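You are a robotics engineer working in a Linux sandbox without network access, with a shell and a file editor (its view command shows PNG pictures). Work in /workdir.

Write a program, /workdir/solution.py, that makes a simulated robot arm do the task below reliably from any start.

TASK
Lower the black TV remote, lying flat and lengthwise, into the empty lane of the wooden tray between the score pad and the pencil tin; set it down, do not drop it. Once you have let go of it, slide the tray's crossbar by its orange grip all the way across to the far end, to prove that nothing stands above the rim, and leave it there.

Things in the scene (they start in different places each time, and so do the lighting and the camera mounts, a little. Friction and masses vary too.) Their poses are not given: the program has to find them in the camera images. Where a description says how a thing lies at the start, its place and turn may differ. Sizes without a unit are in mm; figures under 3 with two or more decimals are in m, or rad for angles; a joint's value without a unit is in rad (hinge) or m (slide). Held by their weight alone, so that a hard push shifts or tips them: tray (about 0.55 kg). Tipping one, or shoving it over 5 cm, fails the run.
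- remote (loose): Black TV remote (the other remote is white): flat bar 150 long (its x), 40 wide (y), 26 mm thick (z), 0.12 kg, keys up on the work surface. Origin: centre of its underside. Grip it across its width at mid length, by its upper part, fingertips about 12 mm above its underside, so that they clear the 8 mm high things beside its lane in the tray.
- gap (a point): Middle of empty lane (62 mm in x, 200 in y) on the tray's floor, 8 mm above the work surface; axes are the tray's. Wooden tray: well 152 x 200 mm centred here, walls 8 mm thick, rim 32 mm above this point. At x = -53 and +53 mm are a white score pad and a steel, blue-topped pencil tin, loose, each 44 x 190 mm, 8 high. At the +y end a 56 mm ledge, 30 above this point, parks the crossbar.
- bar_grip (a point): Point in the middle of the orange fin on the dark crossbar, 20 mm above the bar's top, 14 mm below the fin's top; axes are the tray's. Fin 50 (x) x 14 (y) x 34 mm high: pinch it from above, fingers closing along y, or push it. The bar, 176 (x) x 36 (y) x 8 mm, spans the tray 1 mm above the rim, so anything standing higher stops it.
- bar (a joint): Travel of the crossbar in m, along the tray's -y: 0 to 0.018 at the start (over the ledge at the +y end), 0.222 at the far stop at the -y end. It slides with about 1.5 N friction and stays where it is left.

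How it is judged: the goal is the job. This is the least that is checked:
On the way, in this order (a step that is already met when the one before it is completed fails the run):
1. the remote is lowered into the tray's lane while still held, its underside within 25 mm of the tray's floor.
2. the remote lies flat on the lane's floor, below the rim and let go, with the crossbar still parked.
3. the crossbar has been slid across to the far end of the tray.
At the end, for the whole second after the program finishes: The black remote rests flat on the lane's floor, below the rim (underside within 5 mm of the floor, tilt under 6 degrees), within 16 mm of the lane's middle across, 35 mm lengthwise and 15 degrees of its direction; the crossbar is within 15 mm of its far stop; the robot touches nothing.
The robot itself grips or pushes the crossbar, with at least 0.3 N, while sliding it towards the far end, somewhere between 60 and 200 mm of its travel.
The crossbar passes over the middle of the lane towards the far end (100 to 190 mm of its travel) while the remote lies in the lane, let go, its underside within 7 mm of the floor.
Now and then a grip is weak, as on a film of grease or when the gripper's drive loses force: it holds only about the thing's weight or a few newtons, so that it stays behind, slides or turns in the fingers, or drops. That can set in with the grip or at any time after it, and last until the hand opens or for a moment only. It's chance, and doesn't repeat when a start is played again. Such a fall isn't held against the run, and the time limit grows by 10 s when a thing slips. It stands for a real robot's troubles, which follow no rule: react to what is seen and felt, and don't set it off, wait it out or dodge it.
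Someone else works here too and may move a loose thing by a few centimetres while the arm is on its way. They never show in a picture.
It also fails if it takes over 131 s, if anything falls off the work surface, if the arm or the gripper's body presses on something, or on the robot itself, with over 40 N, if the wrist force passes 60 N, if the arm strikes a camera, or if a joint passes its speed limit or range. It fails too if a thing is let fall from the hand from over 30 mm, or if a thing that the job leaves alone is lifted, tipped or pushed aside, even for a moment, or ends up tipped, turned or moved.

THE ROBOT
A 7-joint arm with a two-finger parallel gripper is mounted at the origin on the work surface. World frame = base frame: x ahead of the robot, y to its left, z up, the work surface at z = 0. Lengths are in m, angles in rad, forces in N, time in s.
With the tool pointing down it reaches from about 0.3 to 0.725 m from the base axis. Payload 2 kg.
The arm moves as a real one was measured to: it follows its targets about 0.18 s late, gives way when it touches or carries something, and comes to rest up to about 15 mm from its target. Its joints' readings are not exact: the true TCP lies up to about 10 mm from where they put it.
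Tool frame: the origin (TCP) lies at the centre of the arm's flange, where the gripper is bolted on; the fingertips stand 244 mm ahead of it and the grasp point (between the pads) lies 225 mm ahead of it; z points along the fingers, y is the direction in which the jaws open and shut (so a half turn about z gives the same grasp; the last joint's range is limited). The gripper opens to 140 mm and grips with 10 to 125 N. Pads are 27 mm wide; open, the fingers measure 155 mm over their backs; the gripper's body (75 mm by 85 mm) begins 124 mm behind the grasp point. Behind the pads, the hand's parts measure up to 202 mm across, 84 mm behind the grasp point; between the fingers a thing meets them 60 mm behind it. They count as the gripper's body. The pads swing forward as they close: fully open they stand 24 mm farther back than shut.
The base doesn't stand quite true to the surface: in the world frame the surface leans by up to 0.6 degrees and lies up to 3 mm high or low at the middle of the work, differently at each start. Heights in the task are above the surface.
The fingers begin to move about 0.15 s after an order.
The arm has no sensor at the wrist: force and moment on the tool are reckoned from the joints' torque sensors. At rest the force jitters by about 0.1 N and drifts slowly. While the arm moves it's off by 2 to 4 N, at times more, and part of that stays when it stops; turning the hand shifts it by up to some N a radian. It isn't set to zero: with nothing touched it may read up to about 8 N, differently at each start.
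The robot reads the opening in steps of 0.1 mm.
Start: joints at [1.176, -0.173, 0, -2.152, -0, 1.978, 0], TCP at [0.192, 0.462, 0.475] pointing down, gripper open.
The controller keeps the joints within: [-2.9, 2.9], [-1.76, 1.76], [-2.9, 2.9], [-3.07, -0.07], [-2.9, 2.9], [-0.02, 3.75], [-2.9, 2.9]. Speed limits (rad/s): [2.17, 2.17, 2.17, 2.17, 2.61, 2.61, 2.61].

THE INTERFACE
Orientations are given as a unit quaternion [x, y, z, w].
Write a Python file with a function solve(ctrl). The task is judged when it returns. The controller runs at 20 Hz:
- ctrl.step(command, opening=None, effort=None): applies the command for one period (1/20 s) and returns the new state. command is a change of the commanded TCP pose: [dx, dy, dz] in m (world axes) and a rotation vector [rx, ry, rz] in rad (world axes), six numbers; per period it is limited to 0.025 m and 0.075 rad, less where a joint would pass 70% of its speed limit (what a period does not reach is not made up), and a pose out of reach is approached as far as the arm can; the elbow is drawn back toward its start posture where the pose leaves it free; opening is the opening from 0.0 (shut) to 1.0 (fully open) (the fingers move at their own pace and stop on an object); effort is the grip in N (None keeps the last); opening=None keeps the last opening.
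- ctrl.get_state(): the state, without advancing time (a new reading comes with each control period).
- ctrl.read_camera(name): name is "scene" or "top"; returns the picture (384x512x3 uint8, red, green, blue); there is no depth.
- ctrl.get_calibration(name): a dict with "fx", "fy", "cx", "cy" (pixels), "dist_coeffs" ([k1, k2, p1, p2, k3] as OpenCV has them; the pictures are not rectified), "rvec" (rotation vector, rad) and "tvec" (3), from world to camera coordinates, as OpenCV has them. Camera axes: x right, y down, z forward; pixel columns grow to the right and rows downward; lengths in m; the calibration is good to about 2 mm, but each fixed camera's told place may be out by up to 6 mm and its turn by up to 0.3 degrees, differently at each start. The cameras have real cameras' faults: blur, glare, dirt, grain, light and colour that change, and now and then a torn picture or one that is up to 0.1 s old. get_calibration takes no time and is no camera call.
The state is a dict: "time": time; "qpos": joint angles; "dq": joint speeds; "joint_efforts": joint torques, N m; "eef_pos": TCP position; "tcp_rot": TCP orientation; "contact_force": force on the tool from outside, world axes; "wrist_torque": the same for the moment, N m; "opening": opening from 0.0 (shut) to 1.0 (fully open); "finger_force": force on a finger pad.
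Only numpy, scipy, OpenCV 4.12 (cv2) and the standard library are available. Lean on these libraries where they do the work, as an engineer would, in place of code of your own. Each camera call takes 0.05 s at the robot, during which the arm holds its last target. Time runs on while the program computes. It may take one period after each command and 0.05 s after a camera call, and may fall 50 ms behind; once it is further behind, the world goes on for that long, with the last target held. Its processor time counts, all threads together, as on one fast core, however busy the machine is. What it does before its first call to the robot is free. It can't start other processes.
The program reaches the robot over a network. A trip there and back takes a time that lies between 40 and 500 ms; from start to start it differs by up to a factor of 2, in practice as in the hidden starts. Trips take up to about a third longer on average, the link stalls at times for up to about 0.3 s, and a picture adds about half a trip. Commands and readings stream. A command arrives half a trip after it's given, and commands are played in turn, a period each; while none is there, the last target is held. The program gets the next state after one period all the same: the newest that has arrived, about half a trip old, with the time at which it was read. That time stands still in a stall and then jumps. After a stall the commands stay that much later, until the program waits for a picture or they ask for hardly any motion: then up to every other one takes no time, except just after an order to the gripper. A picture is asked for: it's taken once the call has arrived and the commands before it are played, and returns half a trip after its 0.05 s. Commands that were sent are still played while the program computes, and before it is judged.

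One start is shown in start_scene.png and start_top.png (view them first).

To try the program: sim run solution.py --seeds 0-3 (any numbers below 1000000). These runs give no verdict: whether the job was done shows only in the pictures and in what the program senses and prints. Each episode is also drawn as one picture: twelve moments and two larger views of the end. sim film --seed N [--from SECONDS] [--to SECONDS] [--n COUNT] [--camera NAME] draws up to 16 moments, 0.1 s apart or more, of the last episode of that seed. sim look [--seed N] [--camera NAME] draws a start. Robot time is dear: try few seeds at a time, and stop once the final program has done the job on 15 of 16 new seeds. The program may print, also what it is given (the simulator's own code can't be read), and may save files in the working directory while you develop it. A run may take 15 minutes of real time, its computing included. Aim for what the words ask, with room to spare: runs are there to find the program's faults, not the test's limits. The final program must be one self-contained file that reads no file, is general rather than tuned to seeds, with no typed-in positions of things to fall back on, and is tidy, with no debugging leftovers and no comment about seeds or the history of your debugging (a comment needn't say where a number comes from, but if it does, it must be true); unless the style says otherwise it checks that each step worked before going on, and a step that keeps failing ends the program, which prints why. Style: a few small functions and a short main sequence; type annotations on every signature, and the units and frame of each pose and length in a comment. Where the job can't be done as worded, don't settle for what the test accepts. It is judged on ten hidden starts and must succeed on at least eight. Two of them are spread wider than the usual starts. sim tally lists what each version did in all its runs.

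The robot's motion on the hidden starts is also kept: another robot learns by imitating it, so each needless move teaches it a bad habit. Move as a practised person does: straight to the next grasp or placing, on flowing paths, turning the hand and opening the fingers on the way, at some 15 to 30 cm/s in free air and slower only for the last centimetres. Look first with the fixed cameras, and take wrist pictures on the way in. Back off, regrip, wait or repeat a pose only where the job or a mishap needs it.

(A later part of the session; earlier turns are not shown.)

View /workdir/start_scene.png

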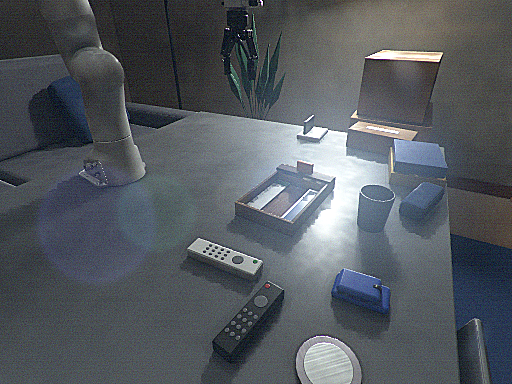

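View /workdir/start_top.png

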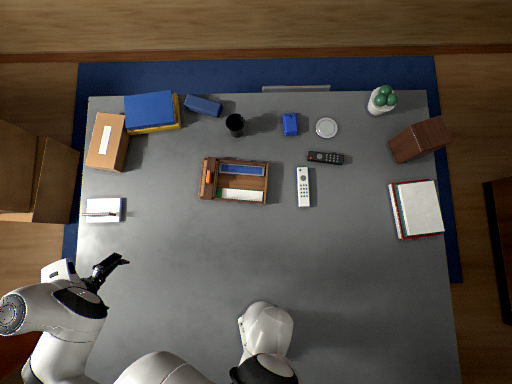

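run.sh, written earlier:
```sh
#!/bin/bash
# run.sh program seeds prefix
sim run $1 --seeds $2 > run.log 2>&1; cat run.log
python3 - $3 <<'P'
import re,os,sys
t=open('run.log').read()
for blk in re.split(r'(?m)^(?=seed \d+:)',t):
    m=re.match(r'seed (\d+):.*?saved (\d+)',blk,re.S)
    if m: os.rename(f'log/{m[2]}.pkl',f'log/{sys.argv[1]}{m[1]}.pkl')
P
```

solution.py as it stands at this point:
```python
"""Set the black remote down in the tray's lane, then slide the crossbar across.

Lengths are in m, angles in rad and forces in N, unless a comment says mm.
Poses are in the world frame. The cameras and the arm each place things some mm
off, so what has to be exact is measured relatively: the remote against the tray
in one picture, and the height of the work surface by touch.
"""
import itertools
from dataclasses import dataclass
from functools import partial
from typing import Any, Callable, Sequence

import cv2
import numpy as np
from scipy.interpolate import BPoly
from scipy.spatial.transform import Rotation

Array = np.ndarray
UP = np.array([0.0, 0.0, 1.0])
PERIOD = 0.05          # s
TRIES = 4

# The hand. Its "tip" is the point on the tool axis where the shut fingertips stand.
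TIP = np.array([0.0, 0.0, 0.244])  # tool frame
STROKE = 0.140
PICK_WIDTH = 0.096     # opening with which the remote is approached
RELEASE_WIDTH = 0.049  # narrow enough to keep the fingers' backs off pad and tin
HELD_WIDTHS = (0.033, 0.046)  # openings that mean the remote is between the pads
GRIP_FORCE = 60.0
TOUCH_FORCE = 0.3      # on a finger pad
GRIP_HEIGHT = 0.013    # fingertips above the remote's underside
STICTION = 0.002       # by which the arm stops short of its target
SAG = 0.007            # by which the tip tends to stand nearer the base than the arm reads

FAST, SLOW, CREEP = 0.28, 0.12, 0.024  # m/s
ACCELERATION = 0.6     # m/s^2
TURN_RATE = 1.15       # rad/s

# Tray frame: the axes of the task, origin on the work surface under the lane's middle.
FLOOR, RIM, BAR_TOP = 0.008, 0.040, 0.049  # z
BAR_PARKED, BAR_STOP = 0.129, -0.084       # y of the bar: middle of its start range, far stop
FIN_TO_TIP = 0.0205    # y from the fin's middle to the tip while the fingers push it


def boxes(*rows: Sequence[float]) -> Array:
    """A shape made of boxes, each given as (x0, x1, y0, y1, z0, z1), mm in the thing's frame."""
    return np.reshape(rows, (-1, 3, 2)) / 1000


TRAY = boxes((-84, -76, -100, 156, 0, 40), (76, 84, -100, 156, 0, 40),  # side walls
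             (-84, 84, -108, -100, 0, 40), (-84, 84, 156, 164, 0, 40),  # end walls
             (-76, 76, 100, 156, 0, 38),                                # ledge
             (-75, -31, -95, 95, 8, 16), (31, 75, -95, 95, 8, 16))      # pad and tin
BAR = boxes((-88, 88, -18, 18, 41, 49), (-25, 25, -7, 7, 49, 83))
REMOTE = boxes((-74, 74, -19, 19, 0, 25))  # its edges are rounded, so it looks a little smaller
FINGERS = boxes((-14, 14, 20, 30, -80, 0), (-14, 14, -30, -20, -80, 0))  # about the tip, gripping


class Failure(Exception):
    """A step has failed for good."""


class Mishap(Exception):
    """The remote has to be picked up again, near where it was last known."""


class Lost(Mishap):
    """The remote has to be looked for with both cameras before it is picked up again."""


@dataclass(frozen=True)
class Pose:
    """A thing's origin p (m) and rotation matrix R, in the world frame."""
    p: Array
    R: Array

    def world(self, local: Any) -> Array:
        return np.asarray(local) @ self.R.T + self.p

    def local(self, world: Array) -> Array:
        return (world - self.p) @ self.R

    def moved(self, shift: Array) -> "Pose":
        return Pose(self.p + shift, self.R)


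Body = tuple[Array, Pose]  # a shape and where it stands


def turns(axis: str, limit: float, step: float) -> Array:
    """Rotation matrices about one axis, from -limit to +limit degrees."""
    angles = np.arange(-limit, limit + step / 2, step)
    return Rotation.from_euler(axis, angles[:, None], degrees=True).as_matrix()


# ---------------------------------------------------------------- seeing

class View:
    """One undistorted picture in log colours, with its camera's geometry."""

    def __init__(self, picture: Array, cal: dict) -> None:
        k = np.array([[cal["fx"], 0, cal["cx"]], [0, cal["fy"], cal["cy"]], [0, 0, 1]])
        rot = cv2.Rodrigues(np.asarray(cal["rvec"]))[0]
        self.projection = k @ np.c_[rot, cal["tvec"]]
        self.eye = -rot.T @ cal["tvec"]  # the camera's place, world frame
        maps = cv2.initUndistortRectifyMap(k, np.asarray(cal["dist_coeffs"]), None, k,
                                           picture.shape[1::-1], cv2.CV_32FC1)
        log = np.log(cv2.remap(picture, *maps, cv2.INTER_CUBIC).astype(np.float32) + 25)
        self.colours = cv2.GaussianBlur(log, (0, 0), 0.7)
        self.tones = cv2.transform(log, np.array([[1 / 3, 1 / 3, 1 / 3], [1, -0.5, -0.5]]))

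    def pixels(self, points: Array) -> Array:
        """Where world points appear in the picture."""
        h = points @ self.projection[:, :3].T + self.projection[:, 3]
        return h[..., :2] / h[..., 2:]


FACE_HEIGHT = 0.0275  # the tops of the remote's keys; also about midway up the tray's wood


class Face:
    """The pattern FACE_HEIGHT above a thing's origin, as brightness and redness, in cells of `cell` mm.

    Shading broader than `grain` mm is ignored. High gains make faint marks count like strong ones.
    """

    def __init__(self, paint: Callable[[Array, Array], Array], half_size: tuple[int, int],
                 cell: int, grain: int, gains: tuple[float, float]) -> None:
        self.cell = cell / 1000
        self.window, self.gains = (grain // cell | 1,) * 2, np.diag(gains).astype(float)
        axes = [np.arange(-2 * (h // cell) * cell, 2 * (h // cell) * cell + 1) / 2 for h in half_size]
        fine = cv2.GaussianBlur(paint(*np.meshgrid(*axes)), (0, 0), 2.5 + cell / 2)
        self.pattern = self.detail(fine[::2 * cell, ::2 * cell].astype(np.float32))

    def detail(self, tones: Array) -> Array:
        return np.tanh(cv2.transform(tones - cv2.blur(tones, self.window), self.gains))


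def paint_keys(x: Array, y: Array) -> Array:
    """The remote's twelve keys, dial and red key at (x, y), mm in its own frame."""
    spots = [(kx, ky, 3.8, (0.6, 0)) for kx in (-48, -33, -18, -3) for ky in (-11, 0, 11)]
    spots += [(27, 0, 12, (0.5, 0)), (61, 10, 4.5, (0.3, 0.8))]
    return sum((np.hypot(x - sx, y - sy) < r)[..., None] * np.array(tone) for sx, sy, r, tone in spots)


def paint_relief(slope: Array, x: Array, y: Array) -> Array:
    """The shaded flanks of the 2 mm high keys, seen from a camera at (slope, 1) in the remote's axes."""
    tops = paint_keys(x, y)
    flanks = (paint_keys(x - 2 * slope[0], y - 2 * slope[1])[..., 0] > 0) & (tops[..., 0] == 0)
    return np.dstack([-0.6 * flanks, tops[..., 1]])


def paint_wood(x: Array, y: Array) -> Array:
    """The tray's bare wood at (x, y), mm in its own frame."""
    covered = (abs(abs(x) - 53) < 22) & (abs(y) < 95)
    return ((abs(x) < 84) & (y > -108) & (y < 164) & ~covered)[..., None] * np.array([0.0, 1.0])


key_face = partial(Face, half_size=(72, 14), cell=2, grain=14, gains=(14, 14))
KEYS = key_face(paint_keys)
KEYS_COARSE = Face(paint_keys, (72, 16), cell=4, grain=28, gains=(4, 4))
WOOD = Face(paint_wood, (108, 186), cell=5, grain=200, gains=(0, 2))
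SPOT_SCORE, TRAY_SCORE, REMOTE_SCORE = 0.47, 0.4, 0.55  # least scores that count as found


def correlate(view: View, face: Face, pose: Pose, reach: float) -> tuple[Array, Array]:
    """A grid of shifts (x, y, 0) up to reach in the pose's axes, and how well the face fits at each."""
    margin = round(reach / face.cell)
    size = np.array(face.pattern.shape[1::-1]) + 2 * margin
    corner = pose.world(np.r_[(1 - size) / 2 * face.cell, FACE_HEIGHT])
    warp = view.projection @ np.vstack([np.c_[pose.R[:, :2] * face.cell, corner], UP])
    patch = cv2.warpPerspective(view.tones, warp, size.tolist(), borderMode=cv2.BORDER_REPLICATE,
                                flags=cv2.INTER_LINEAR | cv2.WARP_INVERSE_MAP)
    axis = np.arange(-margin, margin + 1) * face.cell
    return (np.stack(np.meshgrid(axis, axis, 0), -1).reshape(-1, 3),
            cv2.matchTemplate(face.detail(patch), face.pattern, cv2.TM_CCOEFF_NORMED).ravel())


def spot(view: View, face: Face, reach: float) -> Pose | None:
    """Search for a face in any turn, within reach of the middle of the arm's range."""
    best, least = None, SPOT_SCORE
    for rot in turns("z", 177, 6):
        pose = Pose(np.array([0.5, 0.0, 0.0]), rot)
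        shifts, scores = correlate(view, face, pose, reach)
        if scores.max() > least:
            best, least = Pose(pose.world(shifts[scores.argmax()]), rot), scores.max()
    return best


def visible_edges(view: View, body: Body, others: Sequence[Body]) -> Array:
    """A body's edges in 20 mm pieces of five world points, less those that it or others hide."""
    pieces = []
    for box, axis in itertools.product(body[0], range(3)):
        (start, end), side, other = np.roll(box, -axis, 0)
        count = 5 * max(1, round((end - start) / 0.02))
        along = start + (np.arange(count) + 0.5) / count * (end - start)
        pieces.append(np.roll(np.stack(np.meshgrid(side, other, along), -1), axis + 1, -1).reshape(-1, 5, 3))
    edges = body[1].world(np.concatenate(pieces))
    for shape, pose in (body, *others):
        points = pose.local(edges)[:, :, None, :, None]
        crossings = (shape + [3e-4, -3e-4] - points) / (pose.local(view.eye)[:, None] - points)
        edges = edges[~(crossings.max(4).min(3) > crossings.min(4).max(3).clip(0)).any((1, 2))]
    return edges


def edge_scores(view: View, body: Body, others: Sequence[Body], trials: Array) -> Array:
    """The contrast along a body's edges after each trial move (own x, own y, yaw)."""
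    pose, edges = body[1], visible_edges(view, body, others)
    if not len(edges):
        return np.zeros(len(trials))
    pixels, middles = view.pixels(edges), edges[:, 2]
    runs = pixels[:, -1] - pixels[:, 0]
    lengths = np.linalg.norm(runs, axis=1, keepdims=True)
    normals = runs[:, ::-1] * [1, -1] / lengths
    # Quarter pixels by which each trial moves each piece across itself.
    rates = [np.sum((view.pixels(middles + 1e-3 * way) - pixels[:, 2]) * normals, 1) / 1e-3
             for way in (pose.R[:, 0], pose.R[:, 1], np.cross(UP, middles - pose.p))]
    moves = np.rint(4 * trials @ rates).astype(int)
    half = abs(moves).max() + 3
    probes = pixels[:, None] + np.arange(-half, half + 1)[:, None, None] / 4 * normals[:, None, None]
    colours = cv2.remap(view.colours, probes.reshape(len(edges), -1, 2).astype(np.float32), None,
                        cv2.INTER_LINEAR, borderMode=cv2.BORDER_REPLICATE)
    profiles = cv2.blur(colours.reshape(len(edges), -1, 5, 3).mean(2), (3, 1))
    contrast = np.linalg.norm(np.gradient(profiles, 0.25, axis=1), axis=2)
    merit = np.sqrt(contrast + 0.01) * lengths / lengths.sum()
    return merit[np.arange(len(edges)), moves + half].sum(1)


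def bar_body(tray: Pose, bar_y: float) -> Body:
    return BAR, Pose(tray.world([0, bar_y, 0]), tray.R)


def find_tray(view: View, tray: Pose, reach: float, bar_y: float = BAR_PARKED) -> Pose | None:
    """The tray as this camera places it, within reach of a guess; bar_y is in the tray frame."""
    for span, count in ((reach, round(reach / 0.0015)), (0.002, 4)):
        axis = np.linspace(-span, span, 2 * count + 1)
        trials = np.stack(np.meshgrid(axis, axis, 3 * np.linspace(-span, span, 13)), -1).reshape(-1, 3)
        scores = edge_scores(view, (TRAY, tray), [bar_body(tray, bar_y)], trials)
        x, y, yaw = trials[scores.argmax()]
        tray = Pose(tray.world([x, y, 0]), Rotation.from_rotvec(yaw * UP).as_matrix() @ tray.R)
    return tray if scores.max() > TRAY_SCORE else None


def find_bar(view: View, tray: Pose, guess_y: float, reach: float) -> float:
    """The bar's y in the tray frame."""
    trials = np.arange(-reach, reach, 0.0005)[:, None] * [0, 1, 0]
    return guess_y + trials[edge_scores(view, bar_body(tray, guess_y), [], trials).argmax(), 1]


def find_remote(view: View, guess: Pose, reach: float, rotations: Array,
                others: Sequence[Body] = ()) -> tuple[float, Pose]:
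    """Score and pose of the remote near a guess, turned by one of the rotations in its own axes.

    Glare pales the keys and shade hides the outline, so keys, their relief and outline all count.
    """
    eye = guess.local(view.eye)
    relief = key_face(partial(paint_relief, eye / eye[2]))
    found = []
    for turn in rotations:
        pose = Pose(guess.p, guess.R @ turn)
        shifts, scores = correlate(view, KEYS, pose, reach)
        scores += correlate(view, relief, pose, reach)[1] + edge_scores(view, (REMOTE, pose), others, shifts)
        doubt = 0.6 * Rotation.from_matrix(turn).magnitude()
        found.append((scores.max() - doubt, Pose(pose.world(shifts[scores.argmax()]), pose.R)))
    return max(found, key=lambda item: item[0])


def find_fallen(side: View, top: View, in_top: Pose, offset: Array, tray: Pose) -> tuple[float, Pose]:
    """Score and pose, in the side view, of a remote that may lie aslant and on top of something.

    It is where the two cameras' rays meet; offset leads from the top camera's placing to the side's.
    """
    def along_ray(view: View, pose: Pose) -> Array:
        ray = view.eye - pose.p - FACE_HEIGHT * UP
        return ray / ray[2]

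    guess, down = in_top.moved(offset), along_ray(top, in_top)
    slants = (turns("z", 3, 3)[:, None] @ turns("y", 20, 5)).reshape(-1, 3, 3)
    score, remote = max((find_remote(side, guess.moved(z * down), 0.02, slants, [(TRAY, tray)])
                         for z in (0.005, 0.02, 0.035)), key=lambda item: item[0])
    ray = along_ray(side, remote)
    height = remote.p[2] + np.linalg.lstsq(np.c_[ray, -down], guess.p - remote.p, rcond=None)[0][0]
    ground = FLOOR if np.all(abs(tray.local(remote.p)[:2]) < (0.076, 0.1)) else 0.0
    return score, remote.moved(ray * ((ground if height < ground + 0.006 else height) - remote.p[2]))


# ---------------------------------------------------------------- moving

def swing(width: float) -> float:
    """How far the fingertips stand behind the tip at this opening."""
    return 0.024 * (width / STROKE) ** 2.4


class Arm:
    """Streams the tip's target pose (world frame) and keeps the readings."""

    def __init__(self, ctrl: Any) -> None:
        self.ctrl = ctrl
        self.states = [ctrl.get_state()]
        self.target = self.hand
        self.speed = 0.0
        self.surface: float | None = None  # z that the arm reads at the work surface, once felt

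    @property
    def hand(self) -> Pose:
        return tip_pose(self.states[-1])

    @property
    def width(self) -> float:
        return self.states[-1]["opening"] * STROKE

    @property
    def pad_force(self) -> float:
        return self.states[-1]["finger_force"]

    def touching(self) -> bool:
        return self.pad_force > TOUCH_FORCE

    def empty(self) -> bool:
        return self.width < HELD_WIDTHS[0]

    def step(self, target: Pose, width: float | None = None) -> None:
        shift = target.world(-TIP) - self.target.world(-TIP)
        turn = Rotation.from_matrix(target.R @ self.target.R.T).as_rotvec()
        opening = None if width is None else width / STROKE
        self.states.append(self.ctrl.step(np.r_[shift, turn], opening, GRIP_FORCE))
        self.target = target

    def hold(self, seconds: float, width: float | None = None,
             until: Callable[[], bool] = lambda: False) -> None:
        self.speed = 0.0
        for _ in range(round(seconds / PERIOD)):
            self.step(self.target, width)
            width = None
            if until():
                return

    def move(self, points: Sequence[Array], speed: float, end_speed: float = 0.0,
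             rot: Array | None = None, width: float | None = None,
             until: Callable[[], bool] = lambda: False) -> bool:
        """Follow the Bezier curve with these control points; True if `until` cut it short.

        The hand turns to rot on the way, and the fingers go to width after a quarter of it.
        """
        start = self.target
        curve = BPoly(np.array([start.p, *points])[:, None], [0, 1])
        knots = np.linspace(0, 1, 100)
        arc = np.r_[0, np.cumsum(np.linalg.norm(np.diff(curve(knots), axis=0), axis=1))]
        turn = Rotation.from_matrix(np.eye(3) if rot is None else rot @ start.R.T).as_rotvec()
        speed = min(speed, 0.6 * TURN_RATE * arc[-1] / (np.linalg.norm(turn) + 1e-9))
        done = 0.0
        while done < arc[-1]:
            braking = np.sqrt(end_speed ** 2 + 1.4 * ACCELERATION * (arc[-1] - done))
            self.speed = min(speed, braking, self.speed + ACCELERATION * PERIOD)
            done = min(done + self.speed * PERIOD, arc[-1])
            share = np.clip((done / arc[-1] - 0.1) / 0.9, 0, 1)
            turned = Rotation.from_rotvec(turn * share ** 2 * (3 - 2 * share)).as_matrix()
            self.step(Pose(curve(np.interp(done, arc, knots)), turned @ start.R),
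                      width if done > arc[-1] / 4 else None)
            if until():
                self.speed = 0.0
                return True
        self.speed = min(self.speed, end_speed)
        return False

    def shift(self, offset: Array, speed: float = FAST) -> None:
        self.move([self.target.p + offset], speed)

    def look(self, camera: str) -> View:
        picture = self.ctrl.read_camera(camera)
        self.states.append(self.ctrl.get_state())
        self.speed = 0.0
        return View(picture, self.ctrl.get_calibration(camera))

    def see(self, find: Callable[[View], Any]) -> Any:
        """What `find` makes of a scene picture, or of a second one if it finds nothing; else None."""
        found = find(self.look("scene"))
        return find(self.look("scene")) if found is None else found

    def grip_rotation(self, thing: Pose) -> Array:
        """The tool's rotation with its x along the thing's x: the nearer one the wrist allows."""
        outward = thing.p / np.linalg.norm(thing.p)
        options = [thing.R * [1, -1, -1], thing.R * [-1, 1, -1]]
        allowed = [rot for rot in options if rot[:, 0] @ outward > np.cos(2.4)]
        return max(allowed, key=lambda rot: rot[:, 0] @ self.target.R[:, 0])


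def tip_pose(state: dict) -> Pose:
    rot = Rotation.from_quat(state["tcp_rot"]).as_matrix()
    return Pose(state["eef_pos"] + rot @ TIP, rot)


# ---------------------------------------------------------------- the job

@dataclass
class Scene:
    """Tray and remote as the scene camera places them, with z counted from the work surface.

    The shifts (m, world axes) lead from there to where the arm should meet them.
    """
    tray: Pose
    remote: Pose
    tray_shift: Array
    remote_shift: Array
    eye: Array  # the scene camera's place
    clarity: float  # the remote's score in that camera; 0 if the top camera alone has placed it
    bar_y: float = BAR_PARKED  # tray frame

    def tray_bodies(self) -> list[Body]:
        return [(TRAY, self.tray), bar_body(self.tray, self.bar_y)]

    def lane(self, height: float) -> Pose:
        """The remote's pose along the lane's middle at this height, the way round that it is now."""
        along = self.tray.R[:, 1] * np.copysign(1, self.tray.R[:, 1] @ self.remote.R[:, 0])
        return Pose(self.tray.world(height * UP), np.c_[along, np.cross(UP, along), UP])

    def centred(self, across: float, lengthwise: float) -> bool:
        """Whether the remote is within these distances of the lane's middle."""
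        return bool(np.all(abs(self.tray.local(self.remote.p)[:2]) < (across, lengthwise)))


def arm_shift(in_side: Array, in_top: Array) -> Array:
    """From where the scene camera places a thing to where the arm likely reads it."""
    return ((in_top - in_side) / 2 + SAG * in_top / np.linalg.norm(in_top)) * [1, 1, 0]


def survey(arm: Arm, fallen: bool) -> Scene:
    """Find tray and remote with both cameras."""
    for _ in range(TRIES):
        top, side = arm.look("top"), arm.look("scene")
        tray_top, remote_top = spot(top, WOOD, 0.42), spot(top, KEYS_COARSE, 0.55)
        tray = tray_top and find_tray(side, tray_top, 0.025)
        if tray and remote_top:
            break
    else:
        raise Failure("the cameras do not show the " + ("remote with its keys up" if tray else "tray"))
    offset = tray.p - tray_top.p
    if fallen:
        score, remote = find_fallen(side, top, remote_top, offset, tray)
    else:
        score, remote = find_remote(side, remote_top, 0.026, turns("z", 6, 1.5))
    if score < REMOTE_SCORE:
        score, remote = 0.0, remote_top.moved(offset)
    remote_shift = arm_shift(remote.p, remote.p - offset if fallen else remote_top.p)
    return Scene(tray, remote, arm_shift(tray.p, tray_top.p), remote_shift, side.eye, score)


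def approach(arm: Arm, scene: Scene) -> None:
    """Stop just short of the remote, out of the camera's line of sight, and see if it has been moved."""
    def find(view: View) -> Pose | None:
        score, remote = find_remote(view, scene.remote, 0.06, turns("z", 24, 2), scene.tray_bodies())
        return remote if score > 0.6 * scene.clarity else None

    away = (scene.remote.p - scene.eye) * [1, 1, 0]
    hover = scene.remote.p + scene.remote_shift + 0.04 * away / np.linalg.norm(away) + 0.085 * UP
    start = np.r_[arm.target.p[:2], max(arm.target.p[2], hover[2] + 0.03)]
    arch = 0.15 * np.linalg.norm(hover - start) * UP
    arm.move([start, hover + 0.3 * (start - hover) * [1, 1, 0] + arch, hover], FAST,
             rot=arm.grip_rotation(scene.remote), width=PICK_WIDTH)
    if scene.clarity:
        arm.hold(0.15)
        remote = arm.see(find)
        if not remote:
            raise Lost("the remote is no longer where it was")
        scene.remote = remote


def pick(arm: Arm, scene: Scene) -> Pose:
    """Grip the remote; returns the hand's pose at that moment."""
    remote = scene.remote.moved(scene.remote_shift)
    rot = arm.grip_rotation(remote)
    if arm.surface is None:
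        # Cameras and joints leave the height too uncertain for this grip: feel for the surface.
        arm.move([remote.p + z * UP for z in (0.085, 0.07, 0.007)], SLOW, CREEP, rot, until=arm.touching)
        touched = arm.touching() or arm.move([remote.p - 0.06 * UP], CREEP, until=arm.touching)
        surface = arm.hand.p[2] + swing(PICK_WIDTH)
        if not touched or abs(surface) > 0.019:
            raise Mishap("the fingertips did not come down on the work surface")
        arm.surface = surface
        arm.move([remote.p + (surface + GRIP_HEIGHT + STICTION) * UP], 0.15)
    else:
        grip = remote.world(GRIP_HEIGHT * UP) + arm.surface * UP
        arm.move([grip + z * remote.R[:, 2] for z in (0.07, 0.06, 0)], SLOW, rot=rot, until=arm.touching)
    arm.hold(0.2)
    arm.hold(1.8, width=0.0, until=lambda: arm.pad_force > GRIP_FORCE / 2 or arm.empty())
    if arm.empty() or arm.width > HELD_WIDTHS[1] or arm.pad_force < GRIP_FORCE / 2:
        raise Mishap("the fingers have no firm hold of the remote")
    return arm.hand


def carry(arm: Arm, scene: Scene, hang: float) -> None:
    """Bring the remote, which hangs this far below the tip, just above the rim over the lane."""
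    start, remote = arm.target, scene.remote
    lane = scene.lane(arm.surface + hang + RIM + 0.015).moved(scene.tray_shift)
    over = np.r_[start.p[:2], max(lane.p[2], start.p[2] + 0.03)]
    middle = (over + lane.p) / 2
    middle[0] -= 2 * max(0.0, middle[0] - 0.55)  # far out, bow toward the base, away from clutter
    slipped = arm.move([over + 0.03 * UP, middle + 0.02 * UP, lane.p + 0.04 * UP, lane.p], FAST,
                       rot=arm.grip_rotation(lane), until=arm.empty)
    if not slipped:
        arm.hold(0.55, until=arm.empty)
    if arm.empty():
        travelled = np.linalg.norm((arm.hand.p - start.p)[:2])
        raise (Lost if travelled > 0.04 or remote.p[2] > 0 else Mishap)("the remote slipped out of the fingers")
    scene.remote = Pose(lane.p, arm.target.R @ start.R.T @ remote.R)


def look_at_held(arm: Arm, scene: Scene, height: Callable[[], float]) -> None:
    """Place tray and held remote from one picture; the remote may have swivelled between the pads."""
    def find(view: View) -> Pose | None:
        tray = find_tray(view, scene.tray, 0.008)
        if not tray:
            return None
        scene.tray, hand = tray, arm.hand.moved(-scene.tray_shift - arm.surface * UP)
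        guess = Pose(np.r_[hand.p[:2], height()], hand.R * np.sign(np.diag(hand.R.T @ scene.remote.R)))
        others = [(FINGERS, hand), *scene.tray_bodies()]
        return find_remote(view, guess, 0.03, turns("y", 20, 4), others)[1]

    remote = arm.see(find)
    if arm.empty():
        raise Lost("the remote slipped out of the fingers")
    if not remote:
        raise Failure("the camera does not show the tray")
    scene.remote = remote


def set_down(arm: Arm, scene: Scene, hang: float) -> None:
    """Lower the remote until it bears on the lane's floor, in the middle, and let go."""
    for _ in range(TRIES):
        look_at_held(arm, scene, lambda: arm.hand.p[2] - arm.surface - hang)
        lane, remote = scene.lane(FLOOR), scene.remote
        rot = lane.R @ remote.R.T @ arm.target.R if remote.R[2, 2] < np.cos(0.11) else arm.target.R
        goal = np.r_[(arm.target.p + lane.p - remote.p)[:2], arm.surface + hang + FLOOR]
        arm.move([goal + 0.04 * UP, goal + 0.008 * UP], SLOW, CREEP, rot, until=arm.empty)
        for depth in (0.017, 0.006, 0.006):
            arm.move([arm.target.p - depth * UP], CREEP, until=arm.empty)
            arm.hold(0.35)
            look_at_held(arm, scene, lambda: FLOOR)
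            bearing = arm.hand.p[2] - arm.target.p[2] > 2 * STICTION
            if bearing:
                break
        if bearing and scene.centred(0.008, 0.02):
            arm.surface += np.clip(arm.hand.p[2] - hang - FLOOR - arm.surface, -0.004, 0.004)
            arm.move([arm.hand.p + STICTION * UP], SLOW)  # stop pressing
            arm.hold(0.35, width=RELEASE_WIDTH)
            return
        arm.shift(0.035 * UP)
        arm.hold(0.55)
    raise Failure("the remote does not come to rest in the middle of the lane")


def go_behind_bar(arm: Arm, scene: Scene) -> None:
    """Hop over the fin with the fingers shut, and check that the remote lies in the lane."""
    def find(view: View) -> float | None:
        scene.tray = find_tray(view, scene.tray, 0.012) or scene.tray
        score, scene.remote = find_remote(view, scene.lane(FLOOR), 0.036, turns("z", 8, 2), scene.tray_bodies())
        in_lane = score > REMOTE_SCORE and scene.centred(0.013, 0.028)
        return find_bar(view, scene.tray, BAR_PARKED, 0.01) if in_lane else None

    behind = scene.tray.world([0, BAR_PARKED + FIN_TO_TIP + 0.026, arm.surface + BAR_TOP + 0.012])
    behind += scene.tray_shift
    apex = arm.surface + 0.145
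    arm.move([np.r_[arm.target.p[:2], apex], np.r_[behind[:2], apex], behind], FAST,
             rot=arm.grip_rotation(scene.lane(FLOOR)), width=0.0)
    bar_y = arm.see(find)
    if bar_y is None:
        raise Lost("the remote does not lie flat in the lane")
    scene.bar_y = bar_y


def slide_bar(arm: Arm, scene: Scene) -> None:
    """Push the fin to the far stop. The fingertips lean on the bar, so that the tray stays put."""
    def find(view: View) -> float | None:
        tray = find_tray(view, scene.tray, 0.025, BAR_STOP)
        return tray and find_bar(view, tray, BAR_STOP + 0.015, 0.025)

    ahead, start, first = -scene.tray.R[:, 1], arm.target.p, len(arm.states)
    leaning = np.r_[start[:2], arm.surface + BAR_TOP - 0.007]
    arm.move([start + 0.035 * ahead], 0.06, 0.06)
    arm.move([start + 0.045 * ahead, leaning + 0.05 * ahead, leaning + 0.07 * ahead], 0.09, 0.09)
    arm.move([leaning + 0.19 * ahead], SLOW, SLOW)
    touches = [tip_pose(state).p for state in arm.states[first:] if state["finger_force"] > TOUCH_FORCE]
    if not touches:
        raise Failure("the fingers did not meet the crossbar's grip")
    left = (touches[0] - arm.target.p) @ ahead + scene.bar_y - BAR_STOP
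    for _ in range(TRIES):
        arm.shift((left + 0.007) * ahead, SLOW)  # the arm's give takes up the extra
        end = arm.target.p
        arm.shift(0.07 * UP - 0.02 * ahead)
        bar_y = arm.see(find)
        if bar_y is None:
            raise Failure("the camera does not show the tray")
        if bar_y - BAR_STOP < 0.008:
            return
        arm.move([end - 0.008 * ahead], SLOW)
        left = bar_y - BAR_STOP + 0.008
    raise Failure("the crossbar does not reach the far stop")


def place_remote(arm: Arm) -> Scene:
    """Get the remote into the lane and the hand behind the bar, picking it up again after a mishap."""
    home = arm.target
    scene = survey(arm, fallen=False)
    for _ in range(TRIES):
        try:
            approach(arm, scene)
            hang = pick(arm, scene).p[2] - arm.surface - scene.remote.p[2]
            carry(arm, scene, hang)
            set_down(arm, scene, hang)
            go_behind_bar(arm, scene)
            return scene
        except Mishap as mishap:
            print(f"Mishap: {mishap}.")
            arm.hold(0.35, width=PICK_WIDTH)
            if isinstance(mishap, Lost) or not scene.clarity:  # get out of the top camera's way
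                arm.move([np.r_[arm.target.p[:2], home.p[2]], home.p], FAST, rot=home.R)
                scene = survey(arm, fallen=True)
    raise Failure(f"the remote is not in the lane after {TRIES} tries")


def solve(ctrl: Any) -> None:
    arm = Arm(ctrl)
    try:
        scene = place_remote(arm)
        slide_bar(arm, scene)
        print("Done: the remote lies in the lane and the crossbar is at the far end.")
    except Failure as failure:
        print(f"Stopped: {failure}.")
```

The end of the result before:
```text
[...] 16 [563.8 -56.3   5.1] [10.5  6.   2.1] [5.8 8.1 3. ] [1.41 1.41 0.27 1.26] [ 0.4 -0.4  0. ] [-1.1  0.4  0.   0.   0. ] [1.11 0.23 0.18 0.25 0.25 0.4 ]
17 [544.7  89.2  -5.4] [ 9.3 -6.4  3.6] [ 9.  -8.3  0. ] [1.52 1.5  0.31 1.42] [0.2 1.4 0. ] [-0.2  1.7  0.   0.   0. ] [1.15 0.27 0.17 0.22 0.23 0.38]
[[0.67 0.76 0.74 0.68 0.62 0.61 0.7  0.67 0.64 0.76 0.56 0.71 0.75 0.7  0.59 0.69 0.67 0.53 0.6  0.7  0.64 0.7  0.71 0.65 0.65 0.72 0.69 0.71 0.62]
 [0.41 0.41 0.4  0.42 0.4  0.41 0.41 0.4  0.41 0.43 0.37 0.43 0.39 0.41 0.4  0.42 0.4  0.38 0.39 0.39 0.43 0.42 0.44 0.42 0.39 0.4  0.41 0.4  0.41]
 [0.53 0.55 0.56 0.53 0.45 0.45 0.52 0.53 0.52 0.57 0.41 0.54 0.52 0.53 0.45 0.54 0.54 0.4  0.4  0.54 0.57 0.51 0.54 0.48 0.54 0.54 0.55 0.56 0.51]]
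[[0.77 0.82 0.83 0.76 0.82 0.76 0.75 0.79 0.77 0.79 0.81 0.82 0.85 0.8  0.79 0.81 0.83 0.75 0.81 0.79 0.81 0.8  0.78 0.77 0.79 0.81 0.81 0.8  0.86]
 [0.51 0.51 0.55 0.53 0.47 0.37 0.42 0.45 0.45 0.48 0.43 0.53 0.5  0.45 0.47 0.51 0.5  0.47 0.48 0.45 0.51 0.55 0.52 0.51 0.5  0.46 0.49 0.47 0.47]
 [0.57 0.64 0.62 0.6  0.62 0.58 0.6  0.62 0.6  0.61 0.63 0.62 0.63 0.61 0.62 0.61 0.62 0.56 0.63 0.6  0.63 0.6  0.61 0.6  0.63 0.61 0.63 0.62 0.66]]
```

```bash
cd /workdir; cat > t21.py <<'E'
from solution import *
import pickle,glob
from multiprocessing import Pool
cv2.setNumThreads(1)
V=[]
for fn in sorted(glob.glob('data/s*.pkl'))+sorted(glob.glob('log/[ef][23]*.pkl')):
    d=pickle.load(open(fn,'rb'));V.append(View(d['img']['top'][1] if 'img' in d else d['pics'][0][2],d['cal']['top']))
def run(a):
  g,grain,hw,bl=a;face=Face(paint_keys,(72,hw),4,grain,g);out=[]
  for top in V:
    A=[];old=top.tones
    if bl: top.tones=np.dstack([old[...,0],cv2.GaussianBlur(old[...,1],(0,0),bl)])
    for rot in turns("z", 177, 6):
        pose = Pose(np.array([0.5, 0.0, 0.0]), rot);sh,sc=correlate(top,face,pose,.55);k=sc>.2;A.append(np.c_[pose.world(sh[k]),sc[k],np.tile(rot[:2,0],(k.sum(),1))])
    top.tones=old
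    A=np.vstack(A);b=A[A[:,3].argmax()];far=np.linalg.norm(A[:,:2]-b[:2],axis=1)>.08;fl=A[:,4:]@b[4:]<0
    out.append((b[3],A[far,3].max(),b[3]-A[fl,3].max()))
  o=np.array(out);return a,np.sort(o[:,0])[:3].round(2),o[:,1].max().round(2),o[:,2].min().round(2)
for r in Pool(4).map(run,[((1,1),28,16,0),((2,1),28,16,0),((2,2),28,12,0),((2,1),28,12,0),((2,2),44,16,0),((2,2),28,16,.8),((3,2),20,12,0),((2,2),28,12,.8)]):print(r)
E
python3 t21.py
```

```text
(((1, 1), 28, 16, 0), array([0.56, 0.58, 0.61]), np.float64(0.44), np.float64(0.1))
(((2, 1), 28, 16, 0), array([0.64, 0.65, 0.66]), np.float64(0.51), np.float64(0.11))
(((2, 2), 28, 12, 0), array([0.57, 0.61, 0.61]), np.float64(0.51), np.float64(0.14))
(((2, 1), 28, 12, 0), array([0.64, 0.69, 0.69]), np.float64(0.55), np.float64(0.13))
(((2, 2), 44, 16, 0), array([0.59, 0.6 , 0.64]), np.float64(0.54), np.float64(0.01))
(((2, 2), 28, 16, 0.8), array([0.62, 0.64, 0.65]), np.float64(0.47), np.float64(0.12))
(((3, 2), 20, 12, 0), array([0.58, 0.62, 0.63]), np.float64(0.54), np.float64(0.04))
(((2, 2), 28, 12, 0.8), array([0.63, 0.67, 0.67]), np.float64(0.53), np.float64(0.15))
```

```bash
cd /workdir; sed -i 's/gains=(4, 4)/gains=(2, 1)/; s/= 0.47, 0.4, 0.55 /= 0.55, 0.4, 0.55 /; s/remote_top, 0.026, turns("z", 6, 1.5)/remote_top, 0.026, turns("z", 7.5, 1.5)/' solution.py; i=0; for d in -1 0.3 0.13 0.16; do i=$((i+1)); (cat solution.py rec_tail.py; echo "DROP=$d"; cat inj_tail.py) > inj$i.py; done; ./run.sh inj1.py 27 g; ./run.sh inj2.py 28 g; ./run.sh inj3.py 29 g; ./run.sh inj4.py 31 g
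```

```text
seed 27: ran (37.29 s, 3.08 s of it while the program computed)
  peaks (forces smoothed over 0.04 s; joint_speed as a share of its limit): {'wrist_N': 17.34, 'joint_speed': 0.28}; upsets: ['remote was moved 32 mm at 4.9 s']
  printed:
    1.2 survey [602.7 178.6   0.   -7.    0. ] [592.9 -96.4   0.   49.5   0. ] [7.3 0.6 0. ] [ 8.5 -3.9  0. ]
    6.2 approach [568.8 -78.4   0.   49.5   0. ] score 1.28
    10.3 pick surface 7.6 hang 13.8 w 36.4 hand-remote [ 5.9 -3.5 21.4]
    inject 10.3
    Mishap: the remote slipped out of the fingers.
    15.9 survey [602.7 178.6   0.   -7.    0. ] [570.  -80.3   0.   51.    0. ] [7.3 0.6 0. ] [ 7.5 -2.3  0. ]
    20.9 approach [570.  -80.3   0.   51.    0. ] score 1.34
    23.1 pick surface 7.6 hang 12.6 w 36.4 hand-remote [-3.5  3.  20.2]
    26.1 held [-4.5  3.8 52.5] [81.4  0.6] score 1.25 hand-target [-4.3  2.3 -2.5] tipz 65.1 rem-hand [0.3 2. ] tray [602.7 178.6  -6.7]
    28.4 held [-2.7  3.   8. ] [81.6 -0.1] score 1.29 hand-target [-5.9  0.9 11.7] tipz 23.2 rem-hand [-0.8  8.2] tray [602.4 180.2  -6.9]
    31.3 behind bar 126.0 remote [-2.  4.  8.] [82.9  0. ] score 1.08 tray [602.2 178.7  -7.1]
    35.7 bar at -83.0 tray [603.1 174.1  -6.7]
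    Done: the remote lies in the lane and the crossbar is at the far end.
    saved 14447686
seed 27 drawn, picture: /workdir/pics/film_45_27.png
1 run
seed 28: ran (41.03 s, 3.0 s of it while the program computed)
  peaks (forces smoothed over 0.04 s; joint_speed as a share of its limit): {'wrist_N': 10.73, 'joint_speed': 0.5}
  printed:
    1.2 survey [529.   66.    0.  -18.9   0. ] [ 549.2 -451.7    0.   129.     0. ] [5.9 2.9 0. ] [ 4.  -4.3  0. ]
    7.1 approach [ 549.2 -451.7    0.   129.     0. ] score 0.79
    11.2 pick surface 9.1 hang 14.3 w 36.3 hand-remote [-0.8 -2.1 23.4]
    inject 12.35
    Mishap: the remote slipped out of the fingers.
    19.6 survey [529.6  66.3   0.  -18.8   0. ] [ 542.1 -167.8   10.7  111.   -10. ] [4.7 0.4 0. ] [ 4.4 -2.5  0. ]
    24.7 approach [ 541.4 -165.9   10.4  111.   -10. ] score 1.63
    26.9 pick surface 9.1 hang 13.0 w 36.5 hand-remote [ 1.5  3.5 22.7]
    29.8 held [-7.2 -6.6 53.1] [72.4 -1. ] score 1.25 hand-target [-3.3 -4.1 -2. ] tipz 66.0 rem-hand [-6.3 -0.1] tray [528.9  65.9 -19. ]
    32.2 held [-1.7 -1.3  8. ] [72.4 -0.9] score 1.32 hand-target [-2.8 -5.1  9.7] tipz 21.7 rem-hand [-8.2  0.5] tray [529.6  66.2 -19. ]
    35.1 behind bar 138.5 remote [ 2.1 -3.9  8. ] [73.1  0. ] score 1.42 tray [528.9  65.9 -18.9]
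    39.5 bar at -82.0 tray [528.8  62.4 -18.9]
    Done: the remote lies in the lane and the crossbar is at the far end.
    saved 1277447
seed 28 drawn, picture: /workdir/pics/film_46_28.png
1 run
seed 29: ran (30.3 s, 5.34 s of it while the program computed)
  peaks (forces smoothed over 0.04 s; joint_speed as a share of its limit): {'wrist_N': 12.43, 'joint_speed': 0.43}
  printed:
    1.3 survey [501.2 110.7   0.   17.5   0. ] [ 578.2 -414.7    0.   -27.     0. ] [1.  4.4 0. ] [ 3.5 -1.8  0. ]
    7.2 approach [ 578.2 -414.7    0.   -27.     0. ] score 1.07
    11.1 pick surface 12.2 hang 14.5 w 36.3 hand-remote [ 1.9  2.5 26.7]
    inject 12.9333
    Mishap: the remote slipped out of the fingers.
    Stopped: the cameras do not show the remote with its keys up.
    saved 14536784
seed 29 drawn, picture: /workdir/pics/film_47_29.png
1 run
seed 31: ran (28.32 s, 5.01 s of it while the program computed)
  peaks (forces smoothed over 0.04 s; joint_speed as a share of its limit): {'wrist_N': 14.98, 'joint_speed': 0.57}; upsets: ['remote was moved 18 mm at 5.7 s']
  printed:
    1.2 survey [655.8 -12.2   0.   -0.9   0. ] [ 624.7 -311.4    0.   159.     0. ] [11.4 -0.9  0. ] [12.2 -4.3  0. ]
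    6.8 approach [ 625.5 -292.4    0.   159.     0. ] score 1.23
    11.0 pick surface 7.8 hang 13.8 w 36.3 hand-remote [-1.6 -2.2 21.5]
    inject 12.0083
    Mishap: the remote slipped out of the fingers.
    Stopped: the cameras do not show the remote with its keys up.
    saved 38255223
seed 31 drawn, picture: /workdir/pics/film_48_31.png
1 run
```

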